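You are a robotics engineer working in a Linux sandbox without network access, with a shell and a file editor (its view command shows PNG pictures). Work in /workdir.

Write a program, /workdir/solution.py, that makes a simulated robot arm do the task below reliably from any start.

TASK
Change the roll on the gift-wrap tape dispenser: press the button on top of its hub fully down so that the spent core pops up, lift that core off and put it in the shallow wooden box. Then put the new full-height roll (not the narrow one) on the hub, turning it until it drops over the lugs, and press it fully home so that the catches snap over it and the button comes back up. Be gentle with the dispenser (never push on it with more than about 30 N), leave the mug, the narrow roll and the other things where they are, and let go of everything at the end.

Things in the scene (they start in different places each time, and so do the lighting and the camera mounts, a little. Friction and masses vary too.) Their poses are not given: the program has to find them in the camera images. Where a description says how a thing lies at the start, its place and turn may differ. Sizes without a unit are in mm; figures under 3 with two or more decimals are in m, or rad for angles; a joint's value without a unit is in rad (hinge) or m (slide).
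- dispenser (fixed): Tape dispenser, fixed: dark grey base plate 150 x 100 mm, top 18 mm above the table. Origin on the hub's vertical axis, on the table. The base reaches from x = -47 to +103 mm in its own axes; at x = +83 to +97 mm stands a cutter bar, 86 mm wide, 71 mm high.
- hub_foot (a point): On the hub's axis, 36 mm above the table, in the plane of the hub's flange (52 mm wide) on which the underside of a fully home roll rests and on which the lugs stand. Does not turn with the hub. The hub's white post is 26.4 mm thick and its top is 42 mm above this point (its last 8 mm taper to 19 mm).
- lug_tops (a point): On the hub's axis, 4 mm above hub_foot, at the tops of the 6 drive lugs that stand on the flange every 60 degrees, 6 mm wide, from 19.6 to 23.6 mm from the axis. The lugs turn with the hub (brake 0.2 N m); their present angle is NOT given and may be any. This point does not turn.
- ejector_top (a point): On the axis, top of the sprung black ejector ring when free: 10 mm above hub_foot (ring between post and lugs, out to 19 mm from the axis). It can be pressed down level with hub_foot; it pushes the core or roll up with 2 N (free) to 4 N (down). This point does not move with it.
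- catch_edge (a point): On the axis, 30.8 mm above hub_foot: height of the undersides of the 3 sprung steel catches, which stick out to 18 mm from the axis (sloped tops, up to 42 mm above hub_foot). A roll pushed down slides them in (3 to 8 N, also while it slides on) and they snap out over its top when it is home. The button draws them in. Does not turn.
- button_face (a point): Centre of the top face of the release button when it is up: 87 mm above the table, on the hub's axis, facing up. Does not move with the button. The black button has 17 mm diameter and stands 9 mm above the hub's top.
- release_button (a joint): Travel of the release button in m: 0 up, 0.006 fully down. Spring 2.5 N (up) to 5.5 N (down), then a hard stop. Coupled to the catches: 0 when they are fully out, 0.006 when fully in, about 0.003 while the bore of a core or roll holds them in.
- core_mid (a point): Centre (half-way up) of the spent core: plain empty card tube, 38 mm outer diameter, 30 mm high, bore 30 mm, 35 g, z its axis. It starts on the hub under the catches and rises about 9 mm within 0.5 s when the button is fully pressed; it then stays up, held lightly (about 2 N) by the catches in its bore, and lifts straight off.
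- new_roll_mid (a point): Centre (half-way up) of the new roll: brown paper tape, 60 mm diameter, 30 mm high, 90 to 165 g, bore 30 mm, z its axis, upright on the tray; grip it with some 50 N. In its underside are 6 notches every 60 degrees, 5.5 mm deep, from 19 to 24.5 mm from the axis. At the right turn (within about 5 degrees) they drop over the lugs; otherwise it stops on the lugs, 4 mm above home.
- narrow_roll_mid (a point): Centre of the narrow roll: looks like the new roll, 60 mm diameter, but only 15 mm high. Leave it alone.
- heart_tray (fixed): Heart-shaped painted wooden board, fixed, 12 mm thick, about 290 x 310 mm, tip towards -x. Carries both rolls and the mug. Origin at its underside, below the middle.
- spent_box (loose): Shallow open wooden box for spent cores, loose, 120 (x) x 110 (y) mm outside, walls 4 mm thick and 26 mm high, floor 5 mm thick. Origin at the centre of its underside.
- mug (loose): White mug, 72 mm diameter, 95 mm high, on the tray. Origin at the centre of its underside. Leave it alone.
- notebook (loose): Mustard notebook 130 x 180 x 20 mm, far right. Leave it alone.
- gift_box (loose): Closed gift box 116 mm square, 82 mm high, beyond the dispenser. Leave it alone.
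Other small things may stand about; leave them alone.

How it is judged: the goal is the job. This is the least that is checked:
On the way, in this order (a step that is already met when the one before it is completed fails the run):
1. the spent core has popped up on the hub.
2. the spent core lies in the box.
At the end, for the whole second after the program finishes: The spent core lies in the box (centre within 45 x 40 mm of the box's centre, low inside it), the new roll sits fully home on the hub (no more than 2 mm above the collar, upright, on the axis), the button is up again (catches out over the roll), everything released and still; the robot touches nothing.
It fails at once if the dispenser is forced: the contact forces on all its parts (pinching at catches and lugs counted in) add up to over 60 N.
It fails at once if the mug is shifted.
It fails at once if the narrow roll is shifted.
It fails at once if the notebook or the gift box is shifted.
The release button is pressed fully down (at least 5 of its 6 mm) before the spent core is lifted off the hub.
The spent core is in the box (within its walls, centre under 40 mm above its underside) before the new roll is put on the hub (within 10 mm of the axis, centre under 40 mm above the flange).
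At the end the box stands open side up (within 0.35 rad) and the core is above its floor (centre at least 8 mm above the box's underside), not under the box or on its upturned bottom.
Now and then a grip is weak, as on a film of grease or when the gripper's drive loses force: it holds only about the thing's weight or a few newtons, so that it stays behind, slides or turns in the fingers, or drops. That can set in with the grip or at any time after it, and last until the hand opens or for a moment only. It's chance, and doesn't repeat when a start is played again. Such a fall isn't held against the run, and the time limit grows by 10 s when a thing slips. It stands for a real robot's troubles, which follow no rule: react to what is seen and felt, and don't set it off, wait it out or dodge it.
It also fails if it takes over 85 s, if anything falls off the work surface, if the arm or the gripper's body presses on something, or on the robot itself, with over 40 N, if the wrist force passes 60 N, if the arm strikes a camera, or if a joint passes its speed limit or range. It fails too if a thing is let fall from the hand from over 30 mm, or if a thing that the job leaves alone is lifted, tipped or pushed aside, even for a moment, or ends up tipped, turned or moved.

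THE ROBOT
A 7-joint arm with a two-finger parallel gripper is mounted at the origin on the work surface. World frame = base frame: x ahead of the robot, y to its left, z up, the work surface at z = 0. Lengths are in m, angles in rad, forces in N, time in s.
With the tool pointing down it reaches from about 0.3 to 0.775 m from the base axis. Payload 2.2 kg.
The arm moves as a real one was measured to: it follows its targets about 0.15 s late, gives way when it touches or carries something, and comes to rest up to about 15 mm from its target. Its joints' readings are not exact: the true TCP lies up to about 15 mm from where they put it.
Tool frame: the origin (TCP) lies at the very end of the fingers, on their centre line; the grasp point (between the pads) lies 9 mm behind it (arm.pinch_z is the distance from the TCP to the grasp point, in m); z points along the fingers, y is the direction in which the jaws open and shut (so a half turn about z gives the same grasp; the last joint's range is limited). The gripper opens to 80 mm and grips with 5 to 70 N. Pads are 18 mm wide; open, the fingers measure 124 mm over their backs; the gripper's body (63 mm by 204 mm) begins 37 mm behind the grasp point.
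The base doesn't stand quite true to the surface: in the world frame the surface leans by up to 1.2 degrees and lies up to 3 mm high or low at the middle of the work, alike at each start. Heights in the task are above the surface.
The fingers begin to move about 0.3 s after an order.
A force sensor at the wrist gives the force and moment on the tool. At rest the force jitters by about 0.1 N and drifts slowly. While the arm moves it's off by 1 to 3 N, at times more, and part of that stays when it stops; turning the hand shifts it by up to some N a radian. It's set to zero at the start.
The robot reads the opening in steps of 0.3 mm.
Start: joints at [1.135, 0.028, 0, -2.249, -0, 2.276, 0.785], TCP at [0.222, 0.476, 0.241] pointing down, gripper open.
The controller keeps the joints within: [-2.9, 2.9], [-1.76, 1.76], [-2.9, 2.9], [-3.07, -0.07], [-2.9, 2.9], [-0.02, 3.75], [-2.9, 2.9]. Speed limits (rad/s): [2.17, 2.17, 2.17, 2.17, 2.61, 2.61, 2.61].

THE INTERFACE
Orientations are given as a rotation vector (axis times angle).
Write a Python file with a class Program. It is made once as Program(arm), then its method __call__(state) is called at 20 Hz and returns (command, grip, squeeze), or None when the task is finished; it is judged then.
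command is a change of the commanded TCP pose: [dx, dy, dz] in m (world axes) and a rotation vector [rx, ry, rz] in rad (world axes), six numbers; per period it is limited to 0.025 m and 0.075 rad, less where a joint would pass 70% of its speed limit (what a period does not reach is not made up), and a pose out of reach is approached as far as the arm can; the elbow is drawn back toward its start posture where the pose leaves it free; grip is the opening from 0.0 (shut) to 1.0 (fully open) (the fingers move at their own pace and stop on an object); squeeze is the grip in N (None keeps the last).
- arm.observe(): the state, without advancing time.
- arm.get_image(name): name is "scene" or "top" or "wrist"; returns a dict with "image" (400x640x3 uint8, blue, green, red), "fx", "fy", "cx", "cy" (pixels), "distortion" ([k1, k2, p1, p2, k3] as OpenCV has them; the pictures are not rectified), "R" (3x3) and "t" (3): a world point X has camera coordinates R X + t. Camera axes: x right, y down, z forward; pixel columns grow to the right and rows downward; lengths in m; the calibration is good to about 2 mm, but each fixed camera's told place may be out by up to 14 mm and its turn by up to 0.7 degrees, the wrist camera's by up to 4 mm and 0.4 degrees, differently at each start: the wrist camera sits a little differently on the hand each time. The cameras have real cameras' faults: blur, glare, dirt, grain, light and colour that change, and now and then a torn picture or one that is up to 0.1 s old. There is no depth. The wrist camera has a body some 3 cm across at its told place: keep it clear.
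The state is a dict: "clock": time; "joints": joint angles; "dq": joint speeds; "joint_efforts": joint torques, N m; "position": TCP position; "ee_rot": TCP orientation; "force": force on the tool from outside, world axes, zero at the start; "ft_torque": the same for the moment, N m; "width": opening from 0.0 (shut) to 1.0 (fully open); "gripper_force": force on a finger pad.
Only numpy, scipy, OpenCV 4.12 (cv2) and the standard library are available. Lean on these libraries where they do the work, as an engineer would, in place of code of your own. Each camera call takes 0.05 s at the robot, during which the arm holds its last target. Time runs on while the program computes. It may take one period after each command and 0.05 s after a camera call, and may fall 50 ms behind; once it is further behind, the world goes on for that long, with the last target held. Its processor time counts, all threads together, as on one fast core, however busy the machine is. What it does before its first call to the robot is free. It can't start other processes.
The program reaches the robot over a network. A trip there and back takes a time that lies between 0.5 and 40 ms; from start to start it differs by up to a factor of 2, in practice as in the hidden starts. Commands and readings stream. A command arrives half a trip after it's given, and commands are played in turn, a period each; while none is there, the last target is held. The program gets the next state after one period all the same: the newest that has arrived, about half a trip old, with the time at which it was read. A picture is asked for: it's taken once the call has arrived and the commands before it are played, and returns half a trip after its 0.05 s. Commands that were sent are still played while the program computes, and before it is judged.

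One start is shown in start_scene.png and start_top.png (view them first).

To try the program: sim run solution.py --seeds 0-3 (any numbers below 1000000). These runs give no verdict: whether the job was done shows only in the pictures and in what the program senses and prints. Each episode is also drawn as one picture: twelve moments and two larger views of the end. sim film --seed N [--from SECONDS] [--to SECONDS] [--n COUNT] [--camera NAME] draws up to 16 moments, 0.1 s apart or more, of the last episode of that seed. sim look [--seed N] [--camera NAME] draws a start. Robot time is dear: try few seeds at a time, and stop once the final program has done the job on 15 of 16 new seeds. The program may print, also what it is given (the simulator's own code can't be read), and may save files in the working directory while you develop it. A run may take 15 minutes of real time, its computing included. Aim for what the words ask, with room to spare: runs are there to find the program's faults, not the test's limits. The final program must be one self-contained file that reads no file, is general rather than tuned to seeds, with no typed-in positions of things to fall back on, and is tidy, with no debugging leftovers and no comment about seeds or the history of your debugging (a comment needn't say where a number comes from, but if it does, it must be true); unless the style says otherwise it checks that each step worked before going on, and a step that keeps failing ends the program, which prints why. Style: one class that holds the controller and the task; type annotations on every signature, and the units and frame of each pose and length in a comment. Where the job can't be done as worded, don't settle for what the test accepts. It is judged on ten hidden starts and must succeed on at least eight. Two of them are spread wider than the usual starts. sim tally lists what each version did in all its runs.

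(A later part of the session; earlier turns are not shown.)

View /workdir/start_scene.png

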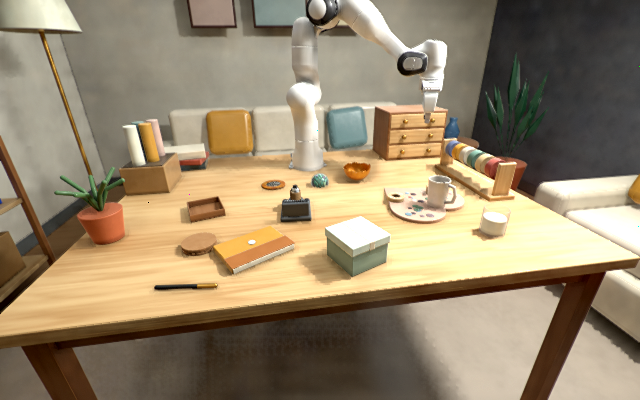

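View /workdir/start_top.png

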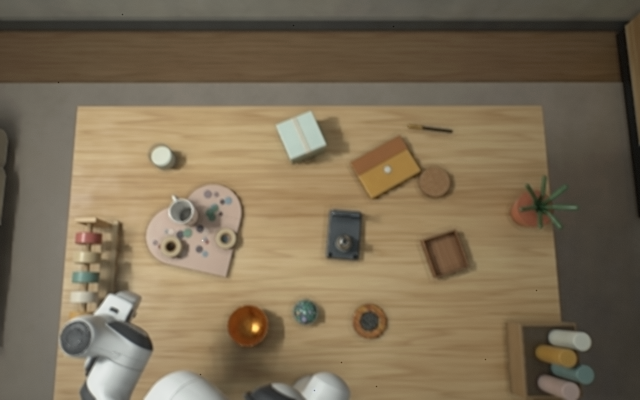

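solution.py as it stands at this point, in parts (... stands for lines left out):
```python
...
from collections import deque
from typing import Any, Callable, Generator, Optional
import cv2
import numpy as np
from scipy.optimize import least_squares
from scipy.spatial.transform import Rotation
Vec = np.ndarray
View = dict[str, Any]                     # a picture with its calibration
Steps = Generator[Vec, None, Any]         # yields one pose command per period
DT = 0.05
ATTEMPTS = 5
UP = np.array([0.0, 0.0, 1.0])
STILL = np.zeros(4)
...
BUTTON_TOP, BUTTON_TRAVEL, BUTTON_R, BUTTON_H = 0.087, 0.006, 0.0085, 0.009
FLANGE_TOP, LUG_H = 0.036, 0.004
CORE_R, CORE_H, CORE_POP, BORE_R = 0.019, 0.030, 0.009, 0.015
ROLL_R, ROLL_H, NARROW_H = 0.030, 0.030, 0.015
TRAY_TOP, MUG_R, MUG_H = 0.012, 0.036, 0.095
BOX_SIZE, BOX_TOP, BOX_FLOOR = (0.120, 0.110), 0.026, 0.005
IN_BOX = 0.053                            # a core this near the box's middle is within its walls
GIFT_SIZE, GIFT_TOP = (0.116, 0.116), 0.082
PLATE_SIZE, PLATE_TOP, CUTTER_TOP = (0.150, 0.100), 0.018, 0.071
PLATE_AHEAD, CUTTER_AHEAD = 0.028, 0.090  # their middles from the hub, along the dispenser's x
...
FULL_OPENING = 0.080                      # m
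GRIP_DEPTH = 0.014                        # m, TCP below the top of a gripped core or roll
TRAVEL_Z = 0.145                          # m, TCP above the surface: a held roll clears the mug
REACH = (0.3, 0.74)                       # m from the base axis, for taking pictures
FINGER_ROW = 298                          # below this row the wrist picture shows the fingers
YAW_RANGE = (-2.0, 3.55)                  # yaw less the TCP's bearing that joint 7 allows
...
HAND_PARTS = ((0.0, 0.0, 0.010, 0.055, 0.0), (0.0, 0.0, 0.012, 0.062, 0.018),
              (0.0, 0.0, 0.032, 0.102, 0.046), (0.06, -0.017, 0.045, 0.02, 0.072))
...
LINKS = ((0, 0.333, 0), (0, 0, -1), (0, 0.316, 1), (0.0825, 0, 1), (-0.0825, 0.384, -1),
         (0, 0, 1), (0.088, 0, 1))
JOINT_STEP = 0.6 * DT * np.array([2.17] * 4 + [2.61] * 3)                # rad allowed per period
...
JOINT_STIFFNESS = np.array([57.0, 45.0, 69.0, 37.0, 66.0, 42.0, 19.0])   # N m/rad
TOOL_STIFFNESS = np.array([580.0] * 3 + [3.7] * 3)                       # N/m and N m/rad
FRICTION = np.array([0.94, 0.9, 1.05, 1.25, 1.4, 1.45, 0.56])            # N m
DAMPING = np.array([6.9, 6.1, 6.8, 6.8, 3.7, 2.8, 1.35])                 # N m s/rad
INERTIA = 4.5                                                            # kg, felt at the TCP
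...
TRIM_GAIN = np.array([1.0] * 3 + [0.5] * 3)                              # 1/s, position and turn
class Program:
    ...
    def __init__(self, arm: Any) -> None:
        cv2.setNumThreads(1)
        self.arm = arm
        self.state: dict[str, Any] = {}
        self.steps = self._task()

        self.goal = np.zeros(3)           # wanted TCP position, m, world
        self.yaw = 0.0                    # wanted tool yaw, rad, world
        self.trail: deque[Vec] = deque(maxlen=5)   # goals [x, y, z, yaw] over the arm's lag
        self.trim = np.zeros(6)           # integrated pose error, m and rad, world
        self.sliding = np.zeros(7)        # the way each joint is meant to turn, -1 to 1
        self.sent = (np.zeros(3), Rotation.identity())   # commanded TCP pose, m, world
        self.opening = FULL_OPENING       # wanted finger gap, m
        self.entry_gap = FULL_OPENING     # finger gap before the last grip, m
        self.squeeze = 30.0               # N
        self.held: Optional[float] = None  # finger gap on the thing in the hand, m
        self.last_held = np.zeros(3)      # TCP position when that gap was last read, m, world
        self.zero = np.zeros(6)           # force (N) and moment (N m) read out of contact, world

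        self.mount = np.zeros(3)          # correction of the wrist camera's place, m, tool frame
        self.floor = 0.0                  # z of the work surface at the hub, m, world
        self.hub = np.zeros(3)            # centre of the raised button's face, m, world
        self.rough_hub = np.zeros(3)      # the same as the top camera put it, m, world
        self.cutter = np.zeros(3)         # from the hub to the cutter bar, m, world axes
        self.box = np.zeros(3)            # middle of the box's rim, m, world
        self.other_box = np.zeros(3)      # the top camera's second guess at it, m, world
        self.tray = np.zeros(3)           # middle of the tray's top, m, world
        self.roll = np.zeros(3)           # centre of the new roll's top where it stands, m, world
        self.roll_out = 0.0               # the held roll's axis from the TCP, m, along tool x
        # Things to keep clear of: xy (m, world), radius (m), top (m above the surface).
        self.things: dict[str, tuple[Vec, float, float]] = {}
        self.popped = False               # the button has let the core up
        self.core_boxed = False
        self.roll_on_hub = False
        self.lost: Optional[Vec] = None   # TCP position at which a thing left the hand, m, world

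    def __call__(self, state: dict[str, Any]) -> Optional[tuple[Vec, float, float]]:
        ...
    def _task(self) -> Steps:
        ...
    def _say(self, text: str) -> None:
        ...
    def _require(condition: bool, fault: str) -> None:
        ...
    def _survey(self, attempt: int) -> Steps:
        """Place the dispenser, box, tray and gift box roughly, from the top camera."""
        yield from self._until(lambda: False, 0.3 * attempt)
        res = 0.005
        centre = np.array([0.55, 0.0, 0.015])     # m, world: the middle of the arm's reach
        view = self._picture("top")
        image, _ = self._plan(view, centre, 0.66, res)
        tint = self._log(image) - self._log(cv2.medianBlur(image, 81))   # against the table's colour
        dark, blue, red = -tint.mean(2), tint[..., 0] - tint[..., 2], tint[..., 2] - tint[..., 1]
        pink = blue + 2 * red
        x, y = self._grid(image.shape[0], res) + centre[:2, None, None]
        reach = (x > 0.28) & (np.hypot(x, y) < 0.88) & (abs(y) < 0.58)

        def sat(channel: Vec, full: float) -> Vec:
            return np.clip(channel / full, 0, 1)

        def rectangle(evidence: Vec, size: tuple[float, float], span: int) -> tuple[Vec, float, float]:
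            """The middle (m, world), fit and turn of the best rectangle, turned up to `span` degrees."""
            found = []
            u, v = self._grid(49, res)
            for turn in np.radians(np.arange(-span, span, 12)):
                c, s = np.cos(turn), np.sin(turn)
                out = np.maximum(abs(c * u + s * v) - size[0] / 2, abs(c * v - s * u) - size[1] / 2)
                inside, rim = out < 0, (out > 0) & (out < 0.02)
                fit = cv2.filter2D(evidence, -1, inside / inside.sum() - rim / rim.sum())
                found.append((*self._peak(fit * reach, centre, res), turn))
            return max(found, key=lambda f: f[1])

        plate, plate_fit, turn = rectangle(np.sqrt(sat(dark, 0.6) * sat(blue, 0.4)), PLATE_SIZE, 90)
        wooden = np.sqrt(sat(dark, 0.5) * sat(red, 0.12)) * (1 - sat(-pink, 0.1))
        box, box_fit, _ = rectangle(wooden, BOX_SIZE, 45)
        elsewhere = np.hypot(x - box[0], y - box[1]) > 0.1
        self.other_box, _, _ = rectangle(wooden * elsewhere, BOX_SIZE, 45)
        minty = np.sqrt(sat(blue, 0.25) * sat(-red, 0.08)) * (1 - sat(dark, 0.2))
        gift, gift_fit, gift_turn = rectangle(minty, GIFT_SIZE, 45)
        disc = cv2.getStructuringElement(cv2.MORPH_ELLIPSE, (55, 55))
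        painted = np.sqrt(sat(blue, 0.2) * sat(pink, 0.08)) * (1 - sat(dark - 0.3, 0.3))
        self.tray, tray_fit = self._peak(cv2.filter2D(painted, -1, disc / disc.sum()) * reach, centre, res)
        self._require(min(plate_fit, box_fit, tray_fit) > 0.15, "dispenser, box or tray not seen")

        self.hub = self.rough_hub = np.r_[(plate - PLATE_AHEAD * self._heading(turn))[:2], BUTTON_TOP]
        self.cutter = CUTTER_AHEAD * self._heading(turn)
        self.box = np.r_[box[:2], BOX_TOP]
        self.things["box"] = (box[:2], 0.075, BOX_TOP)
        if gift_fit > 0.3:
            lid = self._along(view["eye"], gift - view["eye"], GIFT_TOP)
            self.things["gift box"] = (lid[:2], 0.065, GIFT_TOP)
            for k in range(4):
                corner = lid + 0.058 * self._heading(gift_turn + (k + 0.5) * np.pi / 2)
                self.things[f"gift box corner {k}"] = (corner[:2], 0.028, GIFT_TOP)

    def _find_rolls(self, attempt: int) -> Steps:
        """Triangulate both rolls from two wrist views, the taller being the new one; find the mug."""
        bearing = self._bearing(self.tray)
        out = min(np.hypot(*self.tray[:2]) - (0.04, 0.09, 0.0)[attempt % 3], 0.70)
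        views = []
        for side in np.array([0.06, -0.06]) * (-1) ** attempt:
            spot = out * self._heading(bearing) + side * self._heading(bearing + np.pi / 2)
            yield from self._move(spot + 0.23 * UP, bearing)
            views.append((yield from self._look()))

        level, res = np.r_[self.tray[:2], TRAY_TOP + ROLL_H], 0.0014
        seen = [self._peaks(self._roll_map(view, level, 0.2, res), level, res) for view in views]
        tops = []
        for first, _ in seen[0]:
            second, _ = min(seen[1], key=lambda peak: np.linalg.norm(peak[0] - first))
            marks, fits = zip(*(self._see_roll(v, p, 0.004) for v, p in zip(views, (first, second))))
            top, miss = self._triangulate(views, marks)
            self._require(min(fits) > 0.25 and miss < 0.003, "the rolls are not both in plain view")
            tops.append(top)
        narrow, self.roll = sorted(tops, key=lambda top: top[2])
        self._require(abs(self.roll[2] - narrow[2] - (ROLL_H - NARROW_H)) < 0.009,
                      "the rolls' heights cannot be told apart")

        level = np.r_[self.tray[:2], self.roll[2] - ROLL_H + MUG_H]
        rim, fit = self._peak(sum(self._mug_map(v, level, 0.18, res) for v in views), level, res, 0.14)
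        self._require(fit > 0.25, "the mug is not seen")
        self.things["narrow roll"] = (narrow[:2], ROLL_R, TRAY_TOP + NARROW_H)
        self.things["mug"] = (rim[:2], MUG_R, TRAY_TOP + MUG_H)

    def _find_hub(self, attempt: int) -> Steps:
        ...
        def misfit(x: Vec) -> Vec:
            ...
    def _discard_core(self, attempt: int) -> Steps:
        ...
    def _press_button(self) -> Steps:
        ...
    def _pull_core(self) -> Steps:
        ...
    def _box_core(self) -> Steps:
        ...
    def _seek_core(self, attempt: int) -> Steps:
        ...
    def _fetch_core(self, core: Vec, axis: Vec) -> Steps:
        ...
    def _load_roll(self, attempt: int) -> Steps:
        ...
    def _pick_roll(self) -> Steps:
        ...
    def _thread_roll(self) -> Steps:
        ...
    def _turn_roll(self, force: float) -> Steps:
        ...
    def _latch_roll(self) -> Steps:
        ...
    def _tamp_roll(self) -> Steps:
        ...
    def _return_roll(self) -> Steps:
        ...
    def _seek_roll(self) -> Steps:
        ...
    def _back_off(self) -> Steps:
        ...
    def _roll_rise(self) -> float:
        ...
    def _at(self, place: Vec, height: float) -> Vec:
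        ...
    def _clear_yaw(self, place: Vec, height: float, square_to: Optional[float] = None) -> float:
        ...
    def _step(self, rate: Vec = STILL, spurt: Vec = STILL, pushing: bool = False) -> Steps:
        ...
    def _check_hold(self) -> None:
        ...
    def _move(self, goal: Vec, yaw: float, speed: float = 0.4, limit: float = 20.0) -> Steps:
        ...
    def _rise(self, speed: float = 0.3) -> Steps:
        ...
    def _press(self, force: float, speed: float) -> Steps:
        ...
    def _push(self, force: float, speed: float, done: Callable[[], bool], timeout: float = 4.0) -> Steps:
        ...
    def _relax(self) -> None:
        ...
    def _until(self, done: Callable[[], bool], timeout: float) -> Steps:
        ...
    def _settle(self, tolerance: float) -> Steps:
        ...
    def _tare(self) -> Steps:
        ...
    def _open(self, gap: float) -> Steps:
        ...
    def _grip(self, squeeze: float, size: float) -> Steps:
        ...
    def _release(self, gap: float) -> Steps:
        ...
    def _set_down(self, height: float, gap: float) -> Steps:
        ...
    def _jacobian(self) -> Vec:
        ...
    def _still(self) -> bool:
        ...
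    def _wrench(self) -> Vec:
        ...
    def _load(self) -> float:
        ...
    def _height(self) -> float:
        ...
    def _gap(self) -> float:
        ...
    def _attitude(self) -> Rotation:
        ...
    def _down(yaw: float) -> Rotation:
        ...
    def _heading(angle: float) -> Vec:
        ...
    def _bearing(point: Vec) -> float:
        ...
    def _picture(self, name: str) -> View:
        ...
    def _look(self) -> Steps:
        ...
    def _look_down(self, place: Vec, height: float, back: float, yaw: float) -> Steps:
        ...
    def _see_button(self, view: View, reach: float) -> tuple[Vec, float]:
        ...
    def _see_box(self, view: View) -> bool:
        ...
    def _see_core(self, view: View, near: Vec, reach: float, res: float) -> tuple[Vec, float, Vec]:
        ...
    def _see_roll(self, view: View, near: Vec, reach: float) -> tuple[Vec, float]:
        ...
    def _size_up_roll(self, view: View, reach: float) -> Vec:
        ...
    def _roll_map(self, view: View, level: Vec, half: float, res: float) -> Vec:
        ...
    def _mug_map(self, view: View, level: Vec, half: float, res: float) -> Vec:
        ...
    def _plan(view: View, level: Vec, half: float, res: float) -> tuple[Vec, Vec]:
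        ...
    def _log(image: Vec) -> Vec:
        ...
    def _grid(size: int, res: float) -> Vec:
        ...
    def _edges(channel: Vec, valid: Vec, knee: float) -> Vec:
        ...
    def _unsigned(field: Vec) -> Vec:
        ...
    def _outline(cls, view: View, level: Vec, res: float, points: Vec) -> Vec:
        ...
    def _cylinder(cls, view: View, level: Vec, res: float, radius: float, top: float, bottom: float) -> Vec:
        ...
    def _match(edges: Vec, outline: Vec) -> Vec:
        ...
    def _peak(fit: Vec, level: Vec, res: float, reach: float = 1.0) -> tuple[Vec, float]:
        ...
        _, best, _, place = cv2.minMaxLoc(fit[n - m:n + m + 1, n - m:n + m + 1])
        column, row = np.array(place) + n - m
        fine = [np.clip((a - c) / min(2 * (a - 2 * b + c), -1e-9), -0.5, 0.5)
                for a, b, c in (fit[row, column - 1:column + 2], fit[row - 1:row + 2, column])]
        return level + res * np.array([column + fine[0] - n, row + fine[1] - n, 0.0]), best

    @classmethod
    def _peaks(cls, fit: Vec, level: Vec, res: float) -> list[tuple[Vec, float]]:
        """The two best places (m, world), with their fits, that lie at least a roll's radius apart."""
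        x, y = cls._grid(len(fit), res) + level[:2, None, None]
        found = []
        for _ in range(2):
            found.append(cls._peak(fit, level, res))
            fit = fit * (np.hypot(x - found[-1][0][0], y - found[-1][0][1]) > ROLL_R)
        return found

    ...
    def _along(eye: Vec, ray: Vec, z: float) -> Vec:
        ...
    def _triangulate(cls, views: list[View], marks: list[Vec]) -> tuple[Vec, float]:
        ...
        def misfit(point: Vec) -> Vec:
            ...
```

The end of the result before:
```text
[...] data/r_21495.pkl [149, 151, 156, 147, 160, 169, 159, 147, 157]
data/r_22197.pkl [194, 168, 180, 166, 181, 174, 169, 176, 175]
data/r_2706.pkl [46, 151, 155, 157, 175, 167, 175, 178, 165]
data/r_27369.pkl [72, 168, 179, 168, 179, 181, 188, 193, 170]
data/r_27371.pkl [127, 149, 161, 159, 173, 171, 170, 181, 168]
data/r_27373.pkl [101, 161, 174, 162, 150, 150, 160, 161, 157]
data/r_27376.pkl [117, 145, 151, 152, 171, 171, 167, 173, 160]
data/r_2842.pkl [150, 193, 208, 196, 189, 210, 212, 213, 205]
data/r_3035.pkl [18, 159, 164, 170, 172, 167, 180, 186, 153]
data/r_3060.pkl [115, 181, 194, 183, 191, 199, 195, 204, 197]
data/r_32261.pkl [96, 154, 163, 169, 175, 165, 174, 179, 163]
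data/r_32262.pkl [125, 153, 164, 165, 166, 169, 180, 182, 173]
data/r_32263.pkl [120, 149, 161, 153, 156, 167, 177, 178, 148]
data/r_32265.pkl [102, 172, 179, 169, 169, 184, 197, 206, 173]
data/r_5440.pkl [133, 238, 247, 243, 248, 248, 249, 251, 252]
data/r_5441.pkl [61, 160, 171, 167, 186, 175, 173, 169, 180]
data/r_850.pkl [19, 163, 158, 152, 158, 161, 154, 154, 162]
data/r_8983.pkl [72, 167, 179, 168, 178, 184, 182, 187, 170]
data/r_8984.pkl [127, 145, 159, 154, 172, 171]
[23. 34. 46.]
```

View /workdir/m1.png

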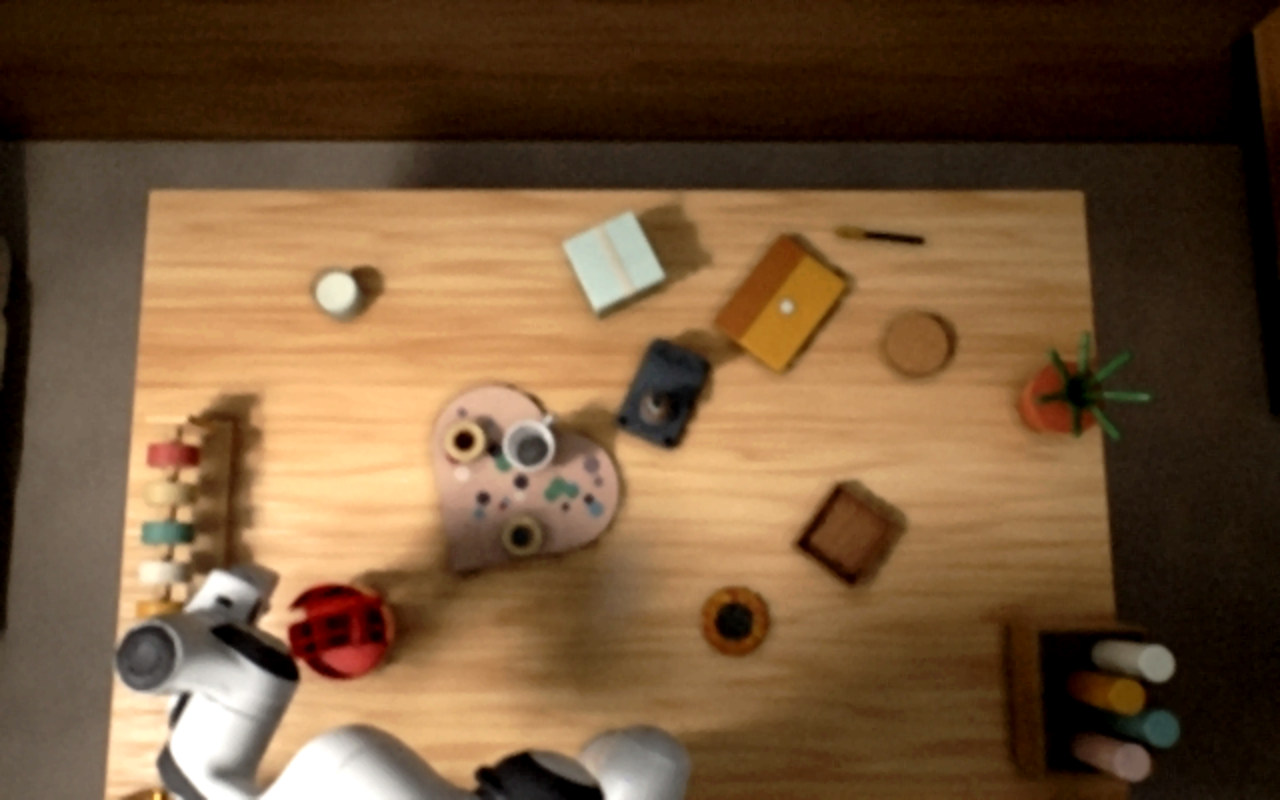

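```bash
cd /workdir && cat > sv.py <<'E'
import pickle,glob,numpy as np,cv2,sys,solution as S
def tops():
    cam=pickle.load(open('data/p0_0_1206.pkl','rb'))['top']
    T=[(f'look{s}',dict(cam,image=cv2.imread(f'data/top_{s}.png'))) for s in range(28)]
    seen=set()
    for f in sorted(glob.glob('data/r_*.pkl')):
        v=pickle.load(open(f,'rb'))[1][0][1]; k=tuple(np.round(v['t'],5))
        if k not in seen: seen.add(k); T.append((f[5:-4],v))
    return T
def survey(v):
    class A: pass
    a=A(); a.get_image=lambda n:v; p=S.Program(a); p.state=dict(ee_rot=[3.14,0,0],clock=0)
    g=p._survey(0); L={}
    def tr(fr,e,arg):
        if fr.f_code.co_name!='_survey': return
        def loc(fr,e,arg):
            L.update(fr.f_locals); return loc
        return loc
    sys.settrace(tr)
    try: list(g)
    except RuntimeError as e: L['err']=str(e)
    sys.settrace(None)
    return p,L
if __name__=='__main__':
    np.set_printoptions(precision=3,suppress=True,linewidth=200)
    rows=[]
    for n,v in tops():
        p,L=survey(v)
        print(n,p.tray[:2],p.hub[:2],p.box[:2],np.array([L[k] for k in('tray_fit','plate_fit','box_fit','gift_fit')]),L.get('err',''))
        if n in('r_850','r_3035','r_16607','r_16582','look0'):
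            g=lambda a:cv2.cvtColor(np.clip(a*255,0,255).astype(np.uint8),cv2.COLOR_GRAY2BGR)
            im=L['image']; rows.append(np.hstack([cv2.convertScaleAbs(im,alpha=150/np.median(im)),g(.5+L['dark']),g(.5+L['blue']),g(.5+3*L['red']),g(.5+2*L['pink']),g(L['painted']),g(L['wooden'])]))
    cv2.imwrite('m1.png',np.vstack(rows))
E
python3 sv.py
```

View /workdir/m1.png

```text
look0 [0.494 0.382] [ 0.438 -0.067] [ 0.401 -0.373] [0.672 0.759 0.689 0.692] 
look1 [0.634 0.329] [0.437 0.099] [ 0.483 -0.22 ] [0.577 0.795 0.658 0.819] 
look2 [0.602 0.305] [ 0.522 -0.062] [ 0.423 -0.369] [0.662 0.774 0.642 0.765] 
look3 [0.584 0.247] [ 0.553 -0.081] [ 0.557 -0.404] [0.511 0.791 0.48  0.757] 
look4 [0.642 0.168] [ 0.495 -0.106] [ 0.412 -0.334] [0.648 0.744 0.565 0.778] 
look5 [0.511 0.4  ] [0.488 0.085] [ 0.503 -0.358] [0.505 0.724 0.57  0.737] 
look6 [0.458 0.355] [0.576 0.07 ] [ 0.39  -0.229] [0.555 0.78  0.659 0.553] 
look7 [0.668 0.237] [0.545 0.052] [ 0.475 -0.28 ] [0.597 0.801 0.637 0.769] 
look8 [0.54  0.318] [0.454 0.038] [ 0.37  -0.286] [0.502 0.844 0.707 0.589] 
look9 [0.543 0.186] [ 0.638 -0.045] [ 0.391 -0.273] [0.514 0.671 0.552 0.419] 
look10 [0.535 0.385] [ 0.547 -0.049] [ 0.42  -0.249] [0.658 0.756 0.602 0.633] 
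look11 [0.595 0.2  ] [0.454 0.063] [ 0.424 -0.426] [0.392 0.722 0.472 0.498] 
look12 [0.616 0.403] [0.545 0.124] [ 0.523 -0.226] [0.64  0.741 0.575 0.7  ] 
look13 [0.659 0.314] [0.447 0.034] [ 0.622 -0.221] [0.593 0.731 0.594 0.694] 
look14 [0.677 0.26 ] [ 0.581 -0.076] [ 0.465 -0.247] [0.613 0.7   0.671 0.698] 
look15 [0.602 0.257] [0.429 0.026] [ 0.38  -0.237] [0.678 0.706 0.599 0.734] 
look16 [0.565 0.249] [0.493 0.02 ] [ 0.476 -0.377] [0.698 0.616 0.569 0.762] 
look17 [0.56  0.275] [ 0.414 -0.106] [ 0.537 -0.313] [0.616 0.73  0.452 0.593] 
look18 [0.538 0.385] [0.486 0.038] [ 0.361 -0.366] [0.68  0.71  0.546 0.699] 
look19 [0.448 0.197] [ 0.484 -0.082] [ 0.368 -0.224] [0.646 0.746 0.586 0.71 ] 
look20 [0.543 0.29 ] [ 0.532 -0.109] [ 0.366 -0.332] [0.48  0.679 0.603 0.707] 
look21 [0.659 0.267] [0.563 0.023] [ 0.329 -0.228] [0.581 0.747 0.599 0.749] 
look22 [0.585 0.327] [ 0.544 -0.003] [ 0.487 -0.299] [0.451 0.659 0.594 0.555] 
look23 [0.724 0.231] [0.529 0.067] [ 0.49  -0.301] [0.703 0.746 0.595 0.76 ] 
look24 [0.647 0.359] [ 0.553 -0.042] [ 0.575 -0.243] [0.655 0.772 0.652 0.701] 
look25 [0.588 0.325] [0.477 0.027] [ 0.593 -0.302] [0.431 0.785 0.529 0.768] 
look26 [0.582 0.287] [0.45  0.024] [ 0.364 -0.221] [0.641 0.772 0.652 0.71 ] 
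look27 [0.575 0.384] [0.622 0.054] [ 0.385 -0.303] [0.633 0.724 0.672 0.608] 
r_11601 [0.614 0.279] [ 0.545 -0.095] [ 0.458 -0.406] [0.656 0.779 0.605 0.732] 
r_11604 [0.561 0.238] [ 0.547 -0.092] [ 0.566 -0.419] [0.513 0.805 0.479 0.767] 
r_11605 [0.642 0.161] [ 0.499 -0.12 ] [ 0.424 -0.346] [0.653 0.733 0.565 0.78 ] 
r_11610 [0.514 0.373] [0.488 0.057] [ 0.503 -0.385] [0.503 0.733 0.57  0.779] 
r_16581 [0.502 0.356] [ 0.534 -0.076] [ 0.417 -0.284] [0.659 0.764 0.598 0.658] 
r_16582 [0.585 0.195] [0.446 0.056] [ 0.422 -0.439] [0.394 0.709 0.453 0.494] 
r_16586 [0.617 0.381] [0.553 0.105] [ 0.538 -0.245] [0.637 0.741 0.582 0.721] 
r_16588 [0.674 0.306] [0.464 0.024] [ 0.642 -0.23 ] [0.599 0.723 0.616 0.68 ] 
r_16603 [0.459 0.314] [0.586 0.034] [ 0.412 -0.272] [0.543 0.788 0.607 0.565] 
r_16606 [0.667 0.236] [0.555 0.047] [ 0.501 -0.288] [0.601 0.794 0.635 0.772] 
r_16607 [0.539 0.267] [ 0.463 -0.008] [ 0.392 -0.338] [0.491 0.865 0.692 0.59 ] 
r_16610 [0.572 0.167] [ 0.666 -0.067] [ 0.415 -0.292] [0.514 0.666 0.549 0.413] 
r_2706 [0.567 0.349] [ 0.51  -0.055] [ 0.486 -0.32 ] [0.657 0.834 0.594 0.678] 
r_2842 [0.673 0.174] [ 0.492 -0.067] [ 0.501 -0.266] [0.616 0.762 0.504 0.663] 
r_3035 [0.5   0.325] [ 0.603 -0.009] [ 0.436 -0.331] [0.616 0.827 0.497 0.742] 
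r_3060 [0.559 0.191] [ 0.468 -0.072] [ 0.47  -0.376] [0.521 0.8   0.68  0.671] 
r_32261 [0.684 0.249] [ 0.569 -0.085] [ 0.516 -0.409] [0.745 0.67  0.582 0.624] 
r_32262 [0.651 0.18 ] [ 0.451 -0.155] [ 0.572 -0.418] [0.584 0.759 0.529 0.617] 
r_32263 [0.648 0.319] [0.505 0.074] [ 0.508 -0.203] [0.696 0.733 0.553 0.712] 
r_32265 [0.623 0.333] [ 0.404 -0.115] [ 0.382 -0.411] [0.588 0.655 0.754 0.769] 
r_5440 [0.652 0.208] [0.499 0.035] [ 0.49  -0.391] [0.435 0.547 0.578 0.731] 
r_5441 [0.634 0.329] [0.437 0.099] [ 0.484 -0.22 ] [0.577 0.797 0.659 0.822] 
r_850 [ 0.848 -0.223] [ 0.558 -0.055] [ 0.36 -0.34] [0.548 0.814 0.669 0.582]
```

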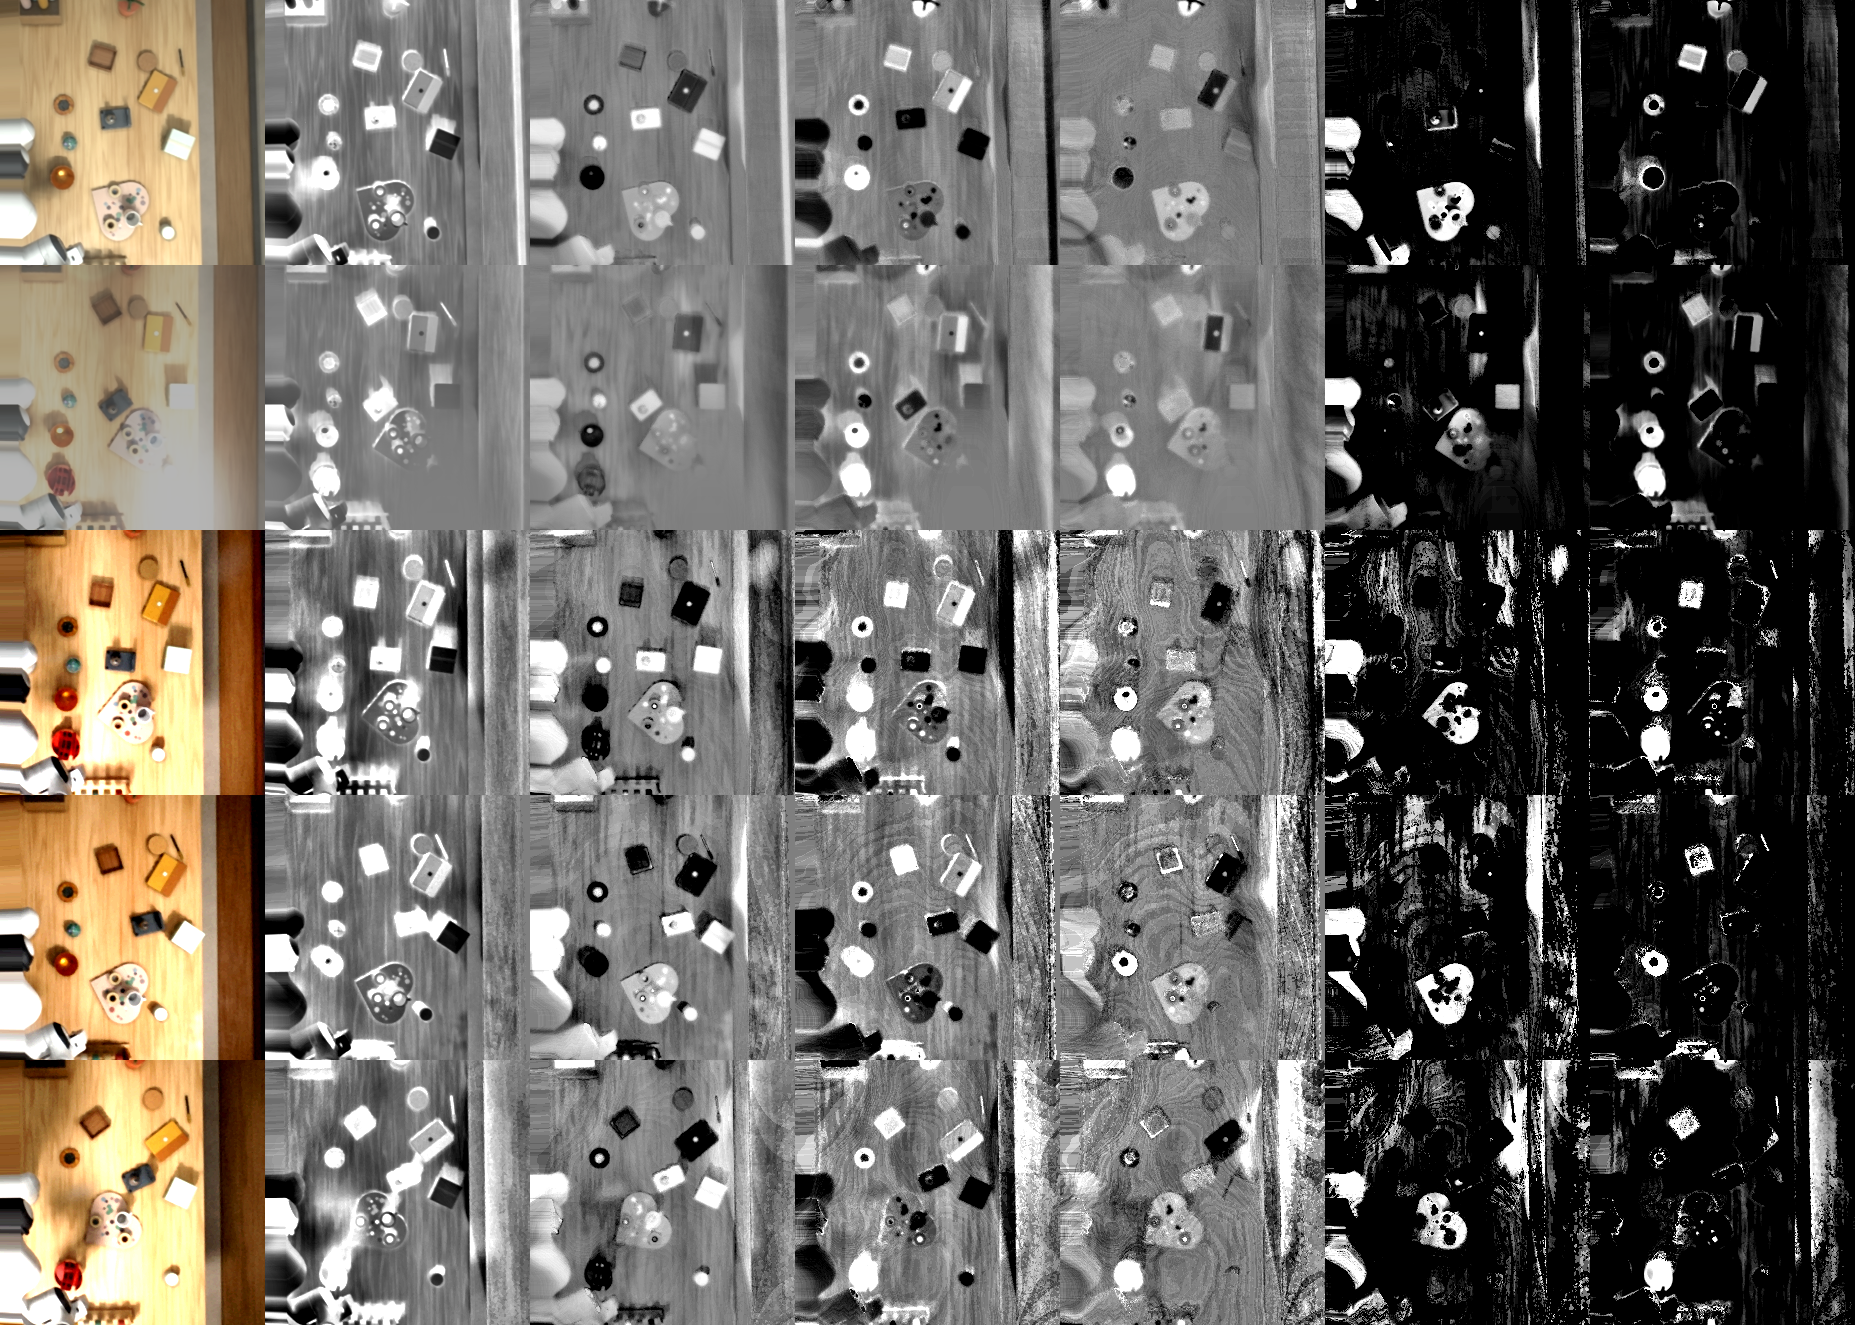

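```bash
cd /workdir && cat > mg.py <<'E'
import numpy as np,cv2,solution as S,pickle,os
from sv import *
np.set_printoptions(precision=2,suppress=True,linewidth=200)
T=tops(); rng=np.random.default_rng(1)
def deg(v,k):
    im=v['image'].astype(np.float32); im*=120/np.median(im[150:300,200:500]) if k else 1
    yy,xx=np.mgrid[:400,:640]
    blob=lambda s:np.exp(-((xx-rng.uniform(220,450))**2+(yy-rng.uniform(130,290))**2)/(2*s*s))[...,None]
    if k==1: im=im*.25*(1-.5*blob(35))+rng.normal(0,1.5,im.shape)
    if k==2: im=im*1.2+130*blob(70)
    if k==3: im=cv2.GaussianBlur(im,(0,0),2.)*rng.uniform(.8,1.25,3)+rng.normal(0,8,im.shape)
    return dict(v,image=np.clip(im,0,255).astype(np.uint8))
P=S.Program
for k in range(4):
    M=[];bad=[]
    for n,v in T:
        p0,_=survey(v); p,L=survey(deg(v,k))
        if n=='r_850': p0.tray=np.array([.47,.19,0])
        x,y=L['x'],L['y']; d=L['disc']
        f=L['trays'] if 'trays' in L else cv2.filter2D(L['painted'],-1,d/d.sum())*L['reach']
        r=np.hypot(x-p0.tray[0],y-p0.tray[1]); M.append(f[r<.08].max()/f[r>.22].max())
        e=[np.linalg.norm((a-b)[:2]) for a,b in((p.tray,p0.tray),(p.hub,p0.hub),(p.box,p0.box))]
        g=np.linalg.norm(p.things['gift box'][0]-p0.things['gift box'][0]) if 'gift box' in p.things and 'gift box' in p0.things else 9
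        if e[0]>.07 or e[1]>.065 or e[2]>.04 or g>.04 or 'err' in L: bad.append((n,np.array(e+[g]),L.get('err','')))
    print(k,'tray margin',np.sort(M)[:6],np.median(M).round(2)); [print('   ',*b) for b in bad]
E
echo BEFORE; python3 mg.py; python3 sv.py > sv_before.txt
python3 - <<'E'
s=open('solution.py').read()
def r(a,b):
    global s
    assert s.count(a)==1,(a,s.count(a))
    s=s.replace(a,b)
r("""        tint = self._log(image) - self._log(cv2.medianBlur(image, 81))   # against the table's colour
        dark, blue, red = -tint.mean(2), tint[..., 0] - tint[..., 2], tint[..., 2] - tint[..., 1]
        pink = blue + 2 * red
        x, y = self._grid(image.shape[0], res) + centre[:2, None, None]
        reach = (x > 0.28) & (np.hypot(x, y) < 0.88) & (abs(y) < 0.58)
""","""        x, y = self._grid(image.shape[0], res) + centre[:2, None, None]
        reach = (x > 0.28) & (np.hypot(x, y) < 0.88) & (abs(y) < 0.58)
        table = image.copy()              # with the floor and the robot painted over
        table[(x < 0.2) | (x > 0.88)] = np.median(image[reach], axis=0)
        tint = self._log(image) - self._log(cv2.medianBlur(table, 81))
        dark, blue, red = -tint.mean(2), tint[..., 0] - tint[..., 2], tint[..., 2] - tint[..., 1]
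        pink = blue + 2 * red
""")
r("""        self.tray, tray_fit = self._peak(cv2.filter2D(painted, -1, disc / disc.sum()) * reach, centre, res)
""","""        trays = cv2.filter2D(painted * reach, -1, disc / disc.sum()) * reach
        (self.tray, tray_fit), (self.other_tray, _) = self._peaks(trays, centre, res, 0.2)
""")
r("""        self.roll = np.zeros(3)  ""","""        self.other_tray = np.zeros(3)     # the top camera's second guess at it, m, world
        self.roll = np.zeros(3)  """)
r("""        bearing = self._bearing(self.tray)
""","""        if attempt >= 2:
            self.tray, self.other_tray = self.other_tray, self.tray
        bearing = self._bearing(self.tray)
""")
r("(0.04, 0.09, 0.0)[attempt % 3], 0.70)","(0.04, 0.09, 0.04, 0.0, 0.09)[attempt], 0.70)")
r("def _peaks(cls, fit: Vec, level: Vec, res: float)","def _peaks(cls, fit: Vec, level: Vec, res: float, apart: float = ROLL_R)")
r("that lie at least a roll's radius apart.","that lie at least `apart` (m) apart.")
r("y - found[-1][0][1]) > ROLL_R)","y - found[-1][0][1]) > apart)")
open('solution.py','w').write(s)
E
echo AFTER; python3 mg.py; python3 sv.py > sv_after.txt; paste sv_before.txt sv_after.txt | sed 's/  */ /g' | tail -52
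```

```text
BEFORE
0 tray margin [0.97 1.16 1.17 1.34 1.38 1.48] 1.88
    r_850 [0.56 0.   0.   0.  ] 
1 tray margin [1.04 1.09 1.11 1.34 1.37 1.38] 1.83
    look3 [0.   0.   0.97 0.  ] 
    look11 [0.06 0.   1.   0.  ] 
    r_11604 [0.   0.   0.97 0.  ] 
    r_11605 [0.   0.   0.34 0.  ] 
    r_16582 [0.01 0.   0.   0.21] 
2 tray margin [0.6  0.68 0.69 0.69 0.69 0.7 ] 1.16
    look3 [0.   0.   0.97 0.  ] 
    look4 [0.29 0.   0.   0.  ] 
    look6 [0.31 0.   0.   0.  ] 
    look7 [0.01 0.   0.   0.3 ] 
    look8 [0.15 0.   0.01 0.  ] 
    look10 [0.   0.   0.71 0.  ] 
    look11 [0.26 0.   0.   0.2 ] 
    look14 [0.26 0.   0.   0.  ] 
    look15 [0.   0.   0.   0.37] 
    look16 [0.02 0.01 0.   0.22] 
    look18 [0.13 0.   0.   0.  ] 
    look20 [0.29 0.   0.   0.01] 
    look22 [0.54 0.   0.   0.  ] 
    look23 [0.27 0.   0.   0.  ] 
    look24 [0.37 0.   0.02 0.  ] 
    look25 [0.  0.  0.9 0. ] 
    look26 [0.01 0.   0.67 0.  ] 
    look27 [0.26 0.01 0.   0.01] 
    r_11604 [0.   0.   0.97 0.  ] 
    r_11605 [0.02 0.   0.9  0.01] 
    r_16581 [0.01 0.   0.86 0.  ] 
    r_16582 [0.01 0.   1.01 0.47] 
    r_16588 [0.01 0.   0.58 0.  ] 
    r_16606 [0.   0.   0.85 0.  ] 
    r_16607 [0.44 0.   0.   0.  ] 
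    r_16610 [0.16 0.   0.   9.  ] 
    r_2706 [0.21 0.   0.   0.  ] 
    r_2842 [0.02 0.   0.73 0.  ] 
    r_3035 [0.28 0.   0.   0.  ] 
    r_32261 [0.21 0.   0.   0.  ] 
    r_32262 [0.08 0.   0.   0.  ] 
    r_5440 [0.   0.   0.96 0.  ] 
    r_5441 [0.25 0.01 0.   0.01] 
    r_850 [0.3  0.   0.91 0.01] 
3 tray margin [0.88 1.04 1.06 1.24 1.27 1.28] 1.92
    look3 [0.   0.   0.97 0.  ] 
    look8 [0.   0.   0.57 0.01] 
    r_11604 [0.   0.   0.97 0.  ] 
    r_16607 [0.   0.   0.57 0.01] 
    r_3035 [0.   0.   0.05 0.  ] 
    r_850 [0.57 0.   0.02 0.  ] 
AFTER
0 tray margin [1.13 1.13 1.61 1.61 1.65 1.71] 3.35
1 tray margin [0.81 0.96 1.31 1.42 1.55 1.65] 2.42
    look3 [0.   0.   0.97 0.  ] 
    look9 [0.02 0.   0.   9.  ] 
    look11 [0.21 0.   0.99 0.  ] 
    r_11604 [0.   0.   0.97 0.  ] 
    r_16582 [0.22 0.   0.01 0.  ] 
2 tray margin [0.53 0.68 0.69 0.7  0.73 0.75] 1.16
    look3 [0.   0.   0.97 0.01] 
    look4 [0.28 0.   0.   0.  ] 
    look7 [0.01 0.   0.   0.3 ] 
    look8 [0.14 0.   0.01 0.  ] 
    look10 [0.   0.   0.42 0.01] 
    look11 [0.26 0.   0.   0.19] 
    look14 [0.26 0.   0.   0.  ] 
    look15 [0.17 0.   0.   0.37] 
    look16 [0.26 0.01 0.   0.22] 
    look18 [0.13 0.   0.   0.  ] 
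    look20 [0.29 0.   0.   0.01] 
    look22 [0.5  0.   0.22 0.  ] 
    look23 [0.27 0.   0.   0.  ] 
    look24 [0.37 0.   0.02 0.01] 
    look25 [0.  0.  0.9 0. ] 
    look26 [0.01 0.   0.45 0.  ] 
    look27 [0.26 0.01 0.   0.  ] 
    r_11604 [0.   0.   0.99 0.  ] 
    r_11605 [0.02 0.   0.9  0.32] 
    r_16581 [0.01 0.   0.86 0.  ] 
    r_16582 [0.01 0.   1.01 0.47] 
    r_16588 [0.02 0.   0.76 0.  ] 
    r_16606 [0.01 0.   0.85 0.  ] 
    r_16607 [0.44 0.   0.   0.  ] 
    r_16610 [0.15 0.01 0.   9.  ] 
    r_2706 [0.2 0.  0.  0. ] 
    r_2842 [0.29 0.   0.74 0.  ] 
    r_3035 [0.28 0.   0.   0.47] 
    r_3060 [0.01 0.   0.95 0.  ] 
    r_32261 [0.21 0.   0.   0.  ] 
    r_32262 [0.08 0.   0.   0.  ] 
    r_32263 [0.02 0.   0.33 0.  ] 
    r_5440 [0.01 0.   0.96 0.  ] 
    r_5441 [0.24 0.01 0.   0.  ] 
    r_850 [0.28 0.   0.56 0.01] 
3 tray margin [0.89 0.94 1.36 1.51 1.52 1.65] 2.83
    look3 [0.   0.   0.97 0.  ] 
    look8 [0.   0.   0.57 0.01] 
    look11 [0.22 0.   0.01 0.  ] 
    r_11604 [0.   0.   0.97 0.  ] 
    r_16582 [0.22 0.   0.   0.  ] 
    r_16607 [0.   0.   0.57 0.  ] 
    r_3035 [0.   0.   0.05 0.  ] 
look0 [0.494 0.382] [ 0.438 -0.067] [ 0.401 -0.373] [0.672 0.759 0.689 0.692] 	look0 [0.494 0.382] [ 0.438 -0.067] [ 0.401 -0.373] [0.672 0.758 0.678 0.613] 
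look1 [0.634 0.329] [0.437 0.099] [ 0.483 -0.22 ] [0.577 0.795 0.658 0.819] 	look1 [0.635 0.33 ] [0.437 0.099] [ 0.483 -0.22 ] [0.58 0.795 0.658 0.747] 
look2 [0.602 0.305] [ 0.522 -0.062] [ 0.423 -0.369] [0.662 0.774 0.642 0.765] 	look2 [0.602 0.305] [ 0.522 -0.062] [ 0.423 -0.369] [0.662 0.774 0.644 0.66 ] 
look3 [0.584 0.247] [ 0.553 -0.081] [ 0.557 -0.404] [0.511 0.791 0.48 0.757] 	look3 [0.584 0.247] [ 0.553 -0.081] [ 0.557 -0.404] [0.511 0.791 0.48 0.691] 
look4 [0.642 0.168] [ 0.495 -0.106] [ 0.412 -0.334] [0.648 0.744 0.565 0.778] 	look4 [0.644 0.166] [ 0.495 -0.106] [ 0.412 -0.334] [0.663 0.744 0.573 0.693] 
look5 [0.511 0.4 ] [0.488 0.085] [ 0.503 -0.358] [0.505 0.724 0.57 0.737] 	look5 [0.511 0.401] [0.488 0.085] [ 0.503 -0.358] [0.506 0.724 0.57 0.66 ] 
look6 [0.458 0.355] [0.576 0.07 ] [ 0.39 -0.229] [0.555 0.78 0.659 0.553] 	look6 [0.464 0.354] [0.576 0.07 ] [ 0.389 -0.229] [0.544 0.78 0.663 0.567] 
look7 [0.668 0.237] [0.545 0.052] [ 0.475 -0.28 ] [0.597 0.801 0.637 0.769] 	look7 [0.671 0.234] [0.545 0.052] [ 0.475 -0.28 ] [0.608 0.801 0.636 0.655] 
look8 [0.54 0.318] [0.454 0.038] [ 0.37 -0.286] [0.502 0.844 0.707 0.589] 	look8 [0.54 0.318] [0.454 0.038] [ 0.368 -0.286] [0.502 0.844 0.678 0.669] 
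look9 [0.543 0.186] [ 0.638 -0.045] [ 0.391 -0.273] [0.514 0.671 0.552 0.419] 	look9 [0.544 0.186] [ 0.639 -0.045] [ 0.391 -0.272] [0.514 0.668 0.542 0.513] 
look10 [0.535 0.385] [ 0.547 -0.049] [ 0.42 -0.249] [0.658 0.756 0.602 0.633] 	look10 [0.535 0.385] [ 0.547 -0.049] [ 0.42 -0.249] [0.658 0.756 0.6 0.584] 
look11 [0.595 0.2 ] [0.454 0.063] [ 0.424 -0.426] [0.392 0.722 0.472 0.498] 	look11 [0.602 0.203] [0.454 0.063] [ 0.423 -0.426] [0.397 0.722 0.465 0.49 ] 
look12 [0.616 0.403] [0.545 0.124] [ 0.523 -0.226] [0.64 0.741 0.575 0.7 ] 	look12 [0.616 0.402] [0.545 0.124] [ 0.523 -0.226] [0.636 0.741 0.575 0.494] 
look13 [0.659 0.314] [0.447 0.034] [ 0.622 -0.221] [0.593 0.731 0.594 0.694] 	look13 [0.663 0.312] [0.447 0.034] [ 0.622 -0.222] [0.621 0.731 0.594 0.644] 
look14 [0.677 0.26 ] [ 0.581 -0.076] [ 0.465 -0.247] [0.613 0.7 0.671 0.698] 	look14 [0.676 0.26 ] [ 0.581 -0.076] [ 0.464 -0.247] [0.615 0.701 0.669 0.591] 
look15 [0.602 0.257] [0.429 0.026] [ 0.38 -0.237] [0.678 0.706 0.599 0.734] 	look15 [0.603 0.257] [0.428 0.026] [ 0.38 -0.237] [0.68 0.702 0.591 0.623] 
look16 [0.565 0.249] [0.493 0.02 ] [ 0.476 -0.377] [0.698 0.616 0.569 0.762] 	look16 [0.565 0.249] [0.493 0.02 ] [ 0.477 -0.377] [0.698 0.616 0.569 0.645] 
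look17 [0.56 0.275] [ 0.414 -0.106] [ 0.537 -0.313] [0.616 0.73 0.452 0.593] 	look17 [0.56 0.275] [ 0.414 -0.106] [ 0.537 -0.313] [0.616 0.727 0.452 0.625] 
look18 [0.538 0.385] [0.486 0.038] [ 0.361 -0.366] [0.68 0.71 0.546 0.699] 	look18 [0.538 0.385] [0.486 0.038] [ 0.361 -0.365] [0.68 0.71 0.502 0.497] 
look19 [0.448 0.197] [ 0.484 -0.082] [ 0.368 -0.224] [0.646 0.746 0.586 0.71 ] 	look19 [0.448 0.197] [ 0.484 -0.082] [ 0.367 -0.225] [0.646 0.746 0.584 0.607] 
look20 [0.543 0.29 ] [ 0.532 -0.109] [ 0.366 -0.332] [0.48 0.679 0.603 0.707] 	look20 [0.543 0.29 ] [ 0.532 -0.109] [ 0.366 -0.332] [0.48 0.679 0.602 0.581] 
look21 [0.659 0.267] [0.563 0.023] [ 0.329 -0.228] [0.581 0.747 0.599 0.749] 	look21 [0.661 0.265] [0.563 0.023] [ 0.329 -0.228] [0.586 0.747 0.601 0.601] 
look22 [0.585 0.327] [ 0.544 -0.003] [ 0.487 -0.299] [0.451 0.659 0.594 0.555] 	look22 [0.585 0.327] [ 0.544 -0.003] [ 0.487 -0.299] [0.451 0.659 0.594 0.51 ] 
look23 [0.724 0.231] [0.529 0.067] [ 0.49 -0.301] [0.703 0.746 0.595 0.76 ] 	look23 [0.721 0.226] [0.529 0.067] [ 0.49 -0.301] [0.726 0.746 0.595 0.667] 
look24 [0.647 0.359] [ 0.553 -0.042] [ 0.575 -0.243] [0.655 0.772 0.652 0.701] 	look24 [0.647 0.359] [ 0.553 -0.042] [ 0.575 -0.243] [0.656 0.772 0.652 0.62 ] 
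look25 [0.588 0.325] [0.477 0.027] [ 0.593 -0.302] [0.431 0.785 0.529 0.768] 	look25 [0.588 0.325] [0.477 0.027] [ 0.593 -0.302] [0.431 0.785 0.529 0.702] 
look26 [0.582 0.287] [0.45 0.024] [ 0.364 -0.221] [0.641 0.772 0.652 0.71 ] 	look26 [0.582 0.287] [0.45 0.024] [ 0.364 -0.221] [0.64 0.772 0.653 0.635] 
look27 [0.575 0.384] [0.622 0.054] [ 0.385 -0.303] [0.633 0.724 0.672 0.608] 	look27 [0.575 0.384] [0.622 0.054] [ 0.385 -0.303] [0.632 0.729 0.663 0.647] 
r_11601 [0.614 0.279] [ 0.545 -0.095] [ 0.458 -0.406] [0.656 0.779 0.605 0.732] 	r_11601 [0.614 0.279] [ 0.545 -0.095] [ 0.458 -0.406] [0.656 0.779 0.605 0.656] 
r_11604 [0.561 0.238] [ 0.547 -0.092] [ 0.566 -0.419] [0.513 0.805 0.479 0.767] 	r_11604 [0.561 0.238] [ 0.547 -0.092] [ 0.566 -0.419] [0.513 0.805 0.479 0.692] 
r_11605 [0.642 0.161] [ 0.499 -0.12 ] [ 0.424 -0.346] [0.653 0.733 0.565 0.78 ] 	r_11605 [0.643 0.16 ] [ 0.499 -0.12 ] [ 0.424 -0.346] [0.667 0.733 0.571 0.697] 
r_11610 [0.514 0.373] [0.488 0.057] [ 0.503 -0.385] [0.503 0.733 0.57 0.779] 	r_11610 [0.511 0.371] [0.488 0.057] [ 0.503 -0.385] [0.504 0.733 0.57 0.7 ] 
r_16581 [0.502 0.356] [ 0.534 -0.076] [ 0.417 -0.284] [0.659 0.764 0.598 0.658] 	r_16581 [0.502 0.356] [ 0.534 -0.076] [ 0.417 -0.284] [0.659 0.764 0.595 0.616] 
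r_16582 [0.585 0.195] [0.446 0.056] [ 0.422 -0.439] [0.394 0.709 0.453 0.494] 	r_16582 [0.587 0.195] [0.446 0.056] [ 0.422 -0.439] [0.398 0.709 0.445 0.48 ] 
r_16586 [0.617 0.381] [0.553 0.105] [ 0.538 -0.245] [0.637 0.741 0.582 0.721] 	r_16586 [0.616 0.38 ] [0.553 0.105] [ 0.538 -0.245] [0.633 0.741 0.582 0.495] 
r_16588 [0.674 0.306] [0.464 0.024] [ 0.642 -0.23 ] [0.599 0.723 0.616 0.68 ] 	r_16588 [0.677 0.304] [0.464 0.024] [ 0.642 -0.23 ] [0.622 0.723 0.615 0.613] 
r_16603 [0.459 0.314] [0.586 0.034] [ 0.412 -0.272] [0.543 0.788 0.607 0.565] 	r_16603 [0.466 0.314] [0.586 0.034] [ 0.412 -0.272] [0.531 0.788 0.615 0.585] 
r_16606 [0.667 0.236] [0.555 0.047] [ 0.501 -0.288] [0.601 0.794 0.635 0.772] 	r_16606 [0.669 0.232] [0.555 0.047] [ 0.501 -0.288] [0.615 0.794 0.635 0.656] 
r_16607 [0.539 0.267] [ 0.463 -0.008] [ 0.392 -0.338] [0.491 0.865 0.692 0.59 ] 	r_16607 [0.539 0.267] [ 0.463 -0.008] [ 0.392 -0.339] [0.491 0.865 0.674 0.644] 
r_16610 [0.572 0.167] [ 0.666 -0.067] [ 0.415 -0.292] [0.514 0.666 0.549 0.413] 	r_16610 [0.573 0.167] [ 0.666 -0.067] [ 0.415 -0.292] [0.516 0.664 0.54 0.508] 
r_2706 [0.567 0.349] [ 0.51 -0.055] [ 0.486 -0.32 ] [0.657 0.834 0.594 0.678] 	r_2706 [0.567 0.349] [ 0.51 -0.055] [ 0.486 -0.32 ] [0.657 0.834 0.594 0.672] 
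r_2842 [0.673 0.174] [ 0.492 -0.067] [ 0.501 -0.266] [0.616 0.762 0.504 0.663] 	r_2842 [0.674 0.173] [ 0.492 -0.067] [ 0.501 -0.266] [0.624 0.762 0.504 0.719] 
r_3035 [0.5 0.325] [ 0.603 -0.009] [ 0.436 -0.331] [0.616 0.827 0.497 0.742] 	r_3035 [0.501 0.325] [ 0.603 -0.009] [ 0.436 -0.331] [0.617 0.826 0.5 0.586] 
r_3060 [0.559 0.191] [ 0.468 -0.072] [ 0.47 -0.376] [0.521 0.8 0.68 0.671] 	r_3060 [0.559 0.191] [ 0.468 -0.072] [ 0.47 -0.376] [0.521 0.8 0.68 0.664] 
r_32261 [0.684 0.249] [ 0.569 -0.085] [ 0.516 -0.409] [0.745 0.67 0.582 0.624] 	r_32261 [0.685 0.25 ] [ 0.569 -0.085] [ 0.516 -0.409] [0.754 0.67 0.582 0.598] 
r_32262 [0.651 0.18 ] [ 0.451 -0.155] [ 0.572 -0.418] [0.584 0.759 0.529 0.617] 	r_32262 [0.651 0.18 ] [ 0.451 -0.155] [ 0.572 -0.418] [0.585 0.759 0.529 0.648] 
r_32263 [0.648 0.319] [0.505 0.074] [ 0.508 -0.203] [0.696 0.733 0.553 0.712] 	r_32263 [0.648 0.319] [0.505 0.074] [ 0.508 -0.203] [0.696 0.733 0.553 0.673] 
r_32265 [0.623 0.333] [ 0.404 -0.115] [ 0.382 -0.411] [0.588 0.655 0.754 0.769] 	r_32265 [0.625 0.332] [ 0.404 -0.115] [ 0.382 -0.411] [0.587 0.654 0.753 0.648] 
r_5440 [0.652 0.208] [0.499 0.035] [ 0.49 -0.391] [0.435 0.547 0.578 0.731] 	r_5440 [0.651 0.211] [0.499 0.035] [ 0.49 -0.391] [0.418 0.547 0.578 0.613] 
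r_5441 [0.634 0.329] [0.437 0.099] [ 0.484 -0.22 ] [0.577 0.797 0.659 0.822] 	r_5441 [0.634 0.331] [0.437 0.099] [ 0.484 -0.22 ] [0.58 0.796 0.66 0.75 ] 
r_850 [ 0.848 -0.223] [ 0.558 -0.055] [ 0.36 -0.34] [0.548 0.814 0.669 0.582] 	r_850 [0.472 0.149] [ 0.558 -0.055] [ 0.362 -0.34 ] [0.518 0.814 0.645 0.693]
```

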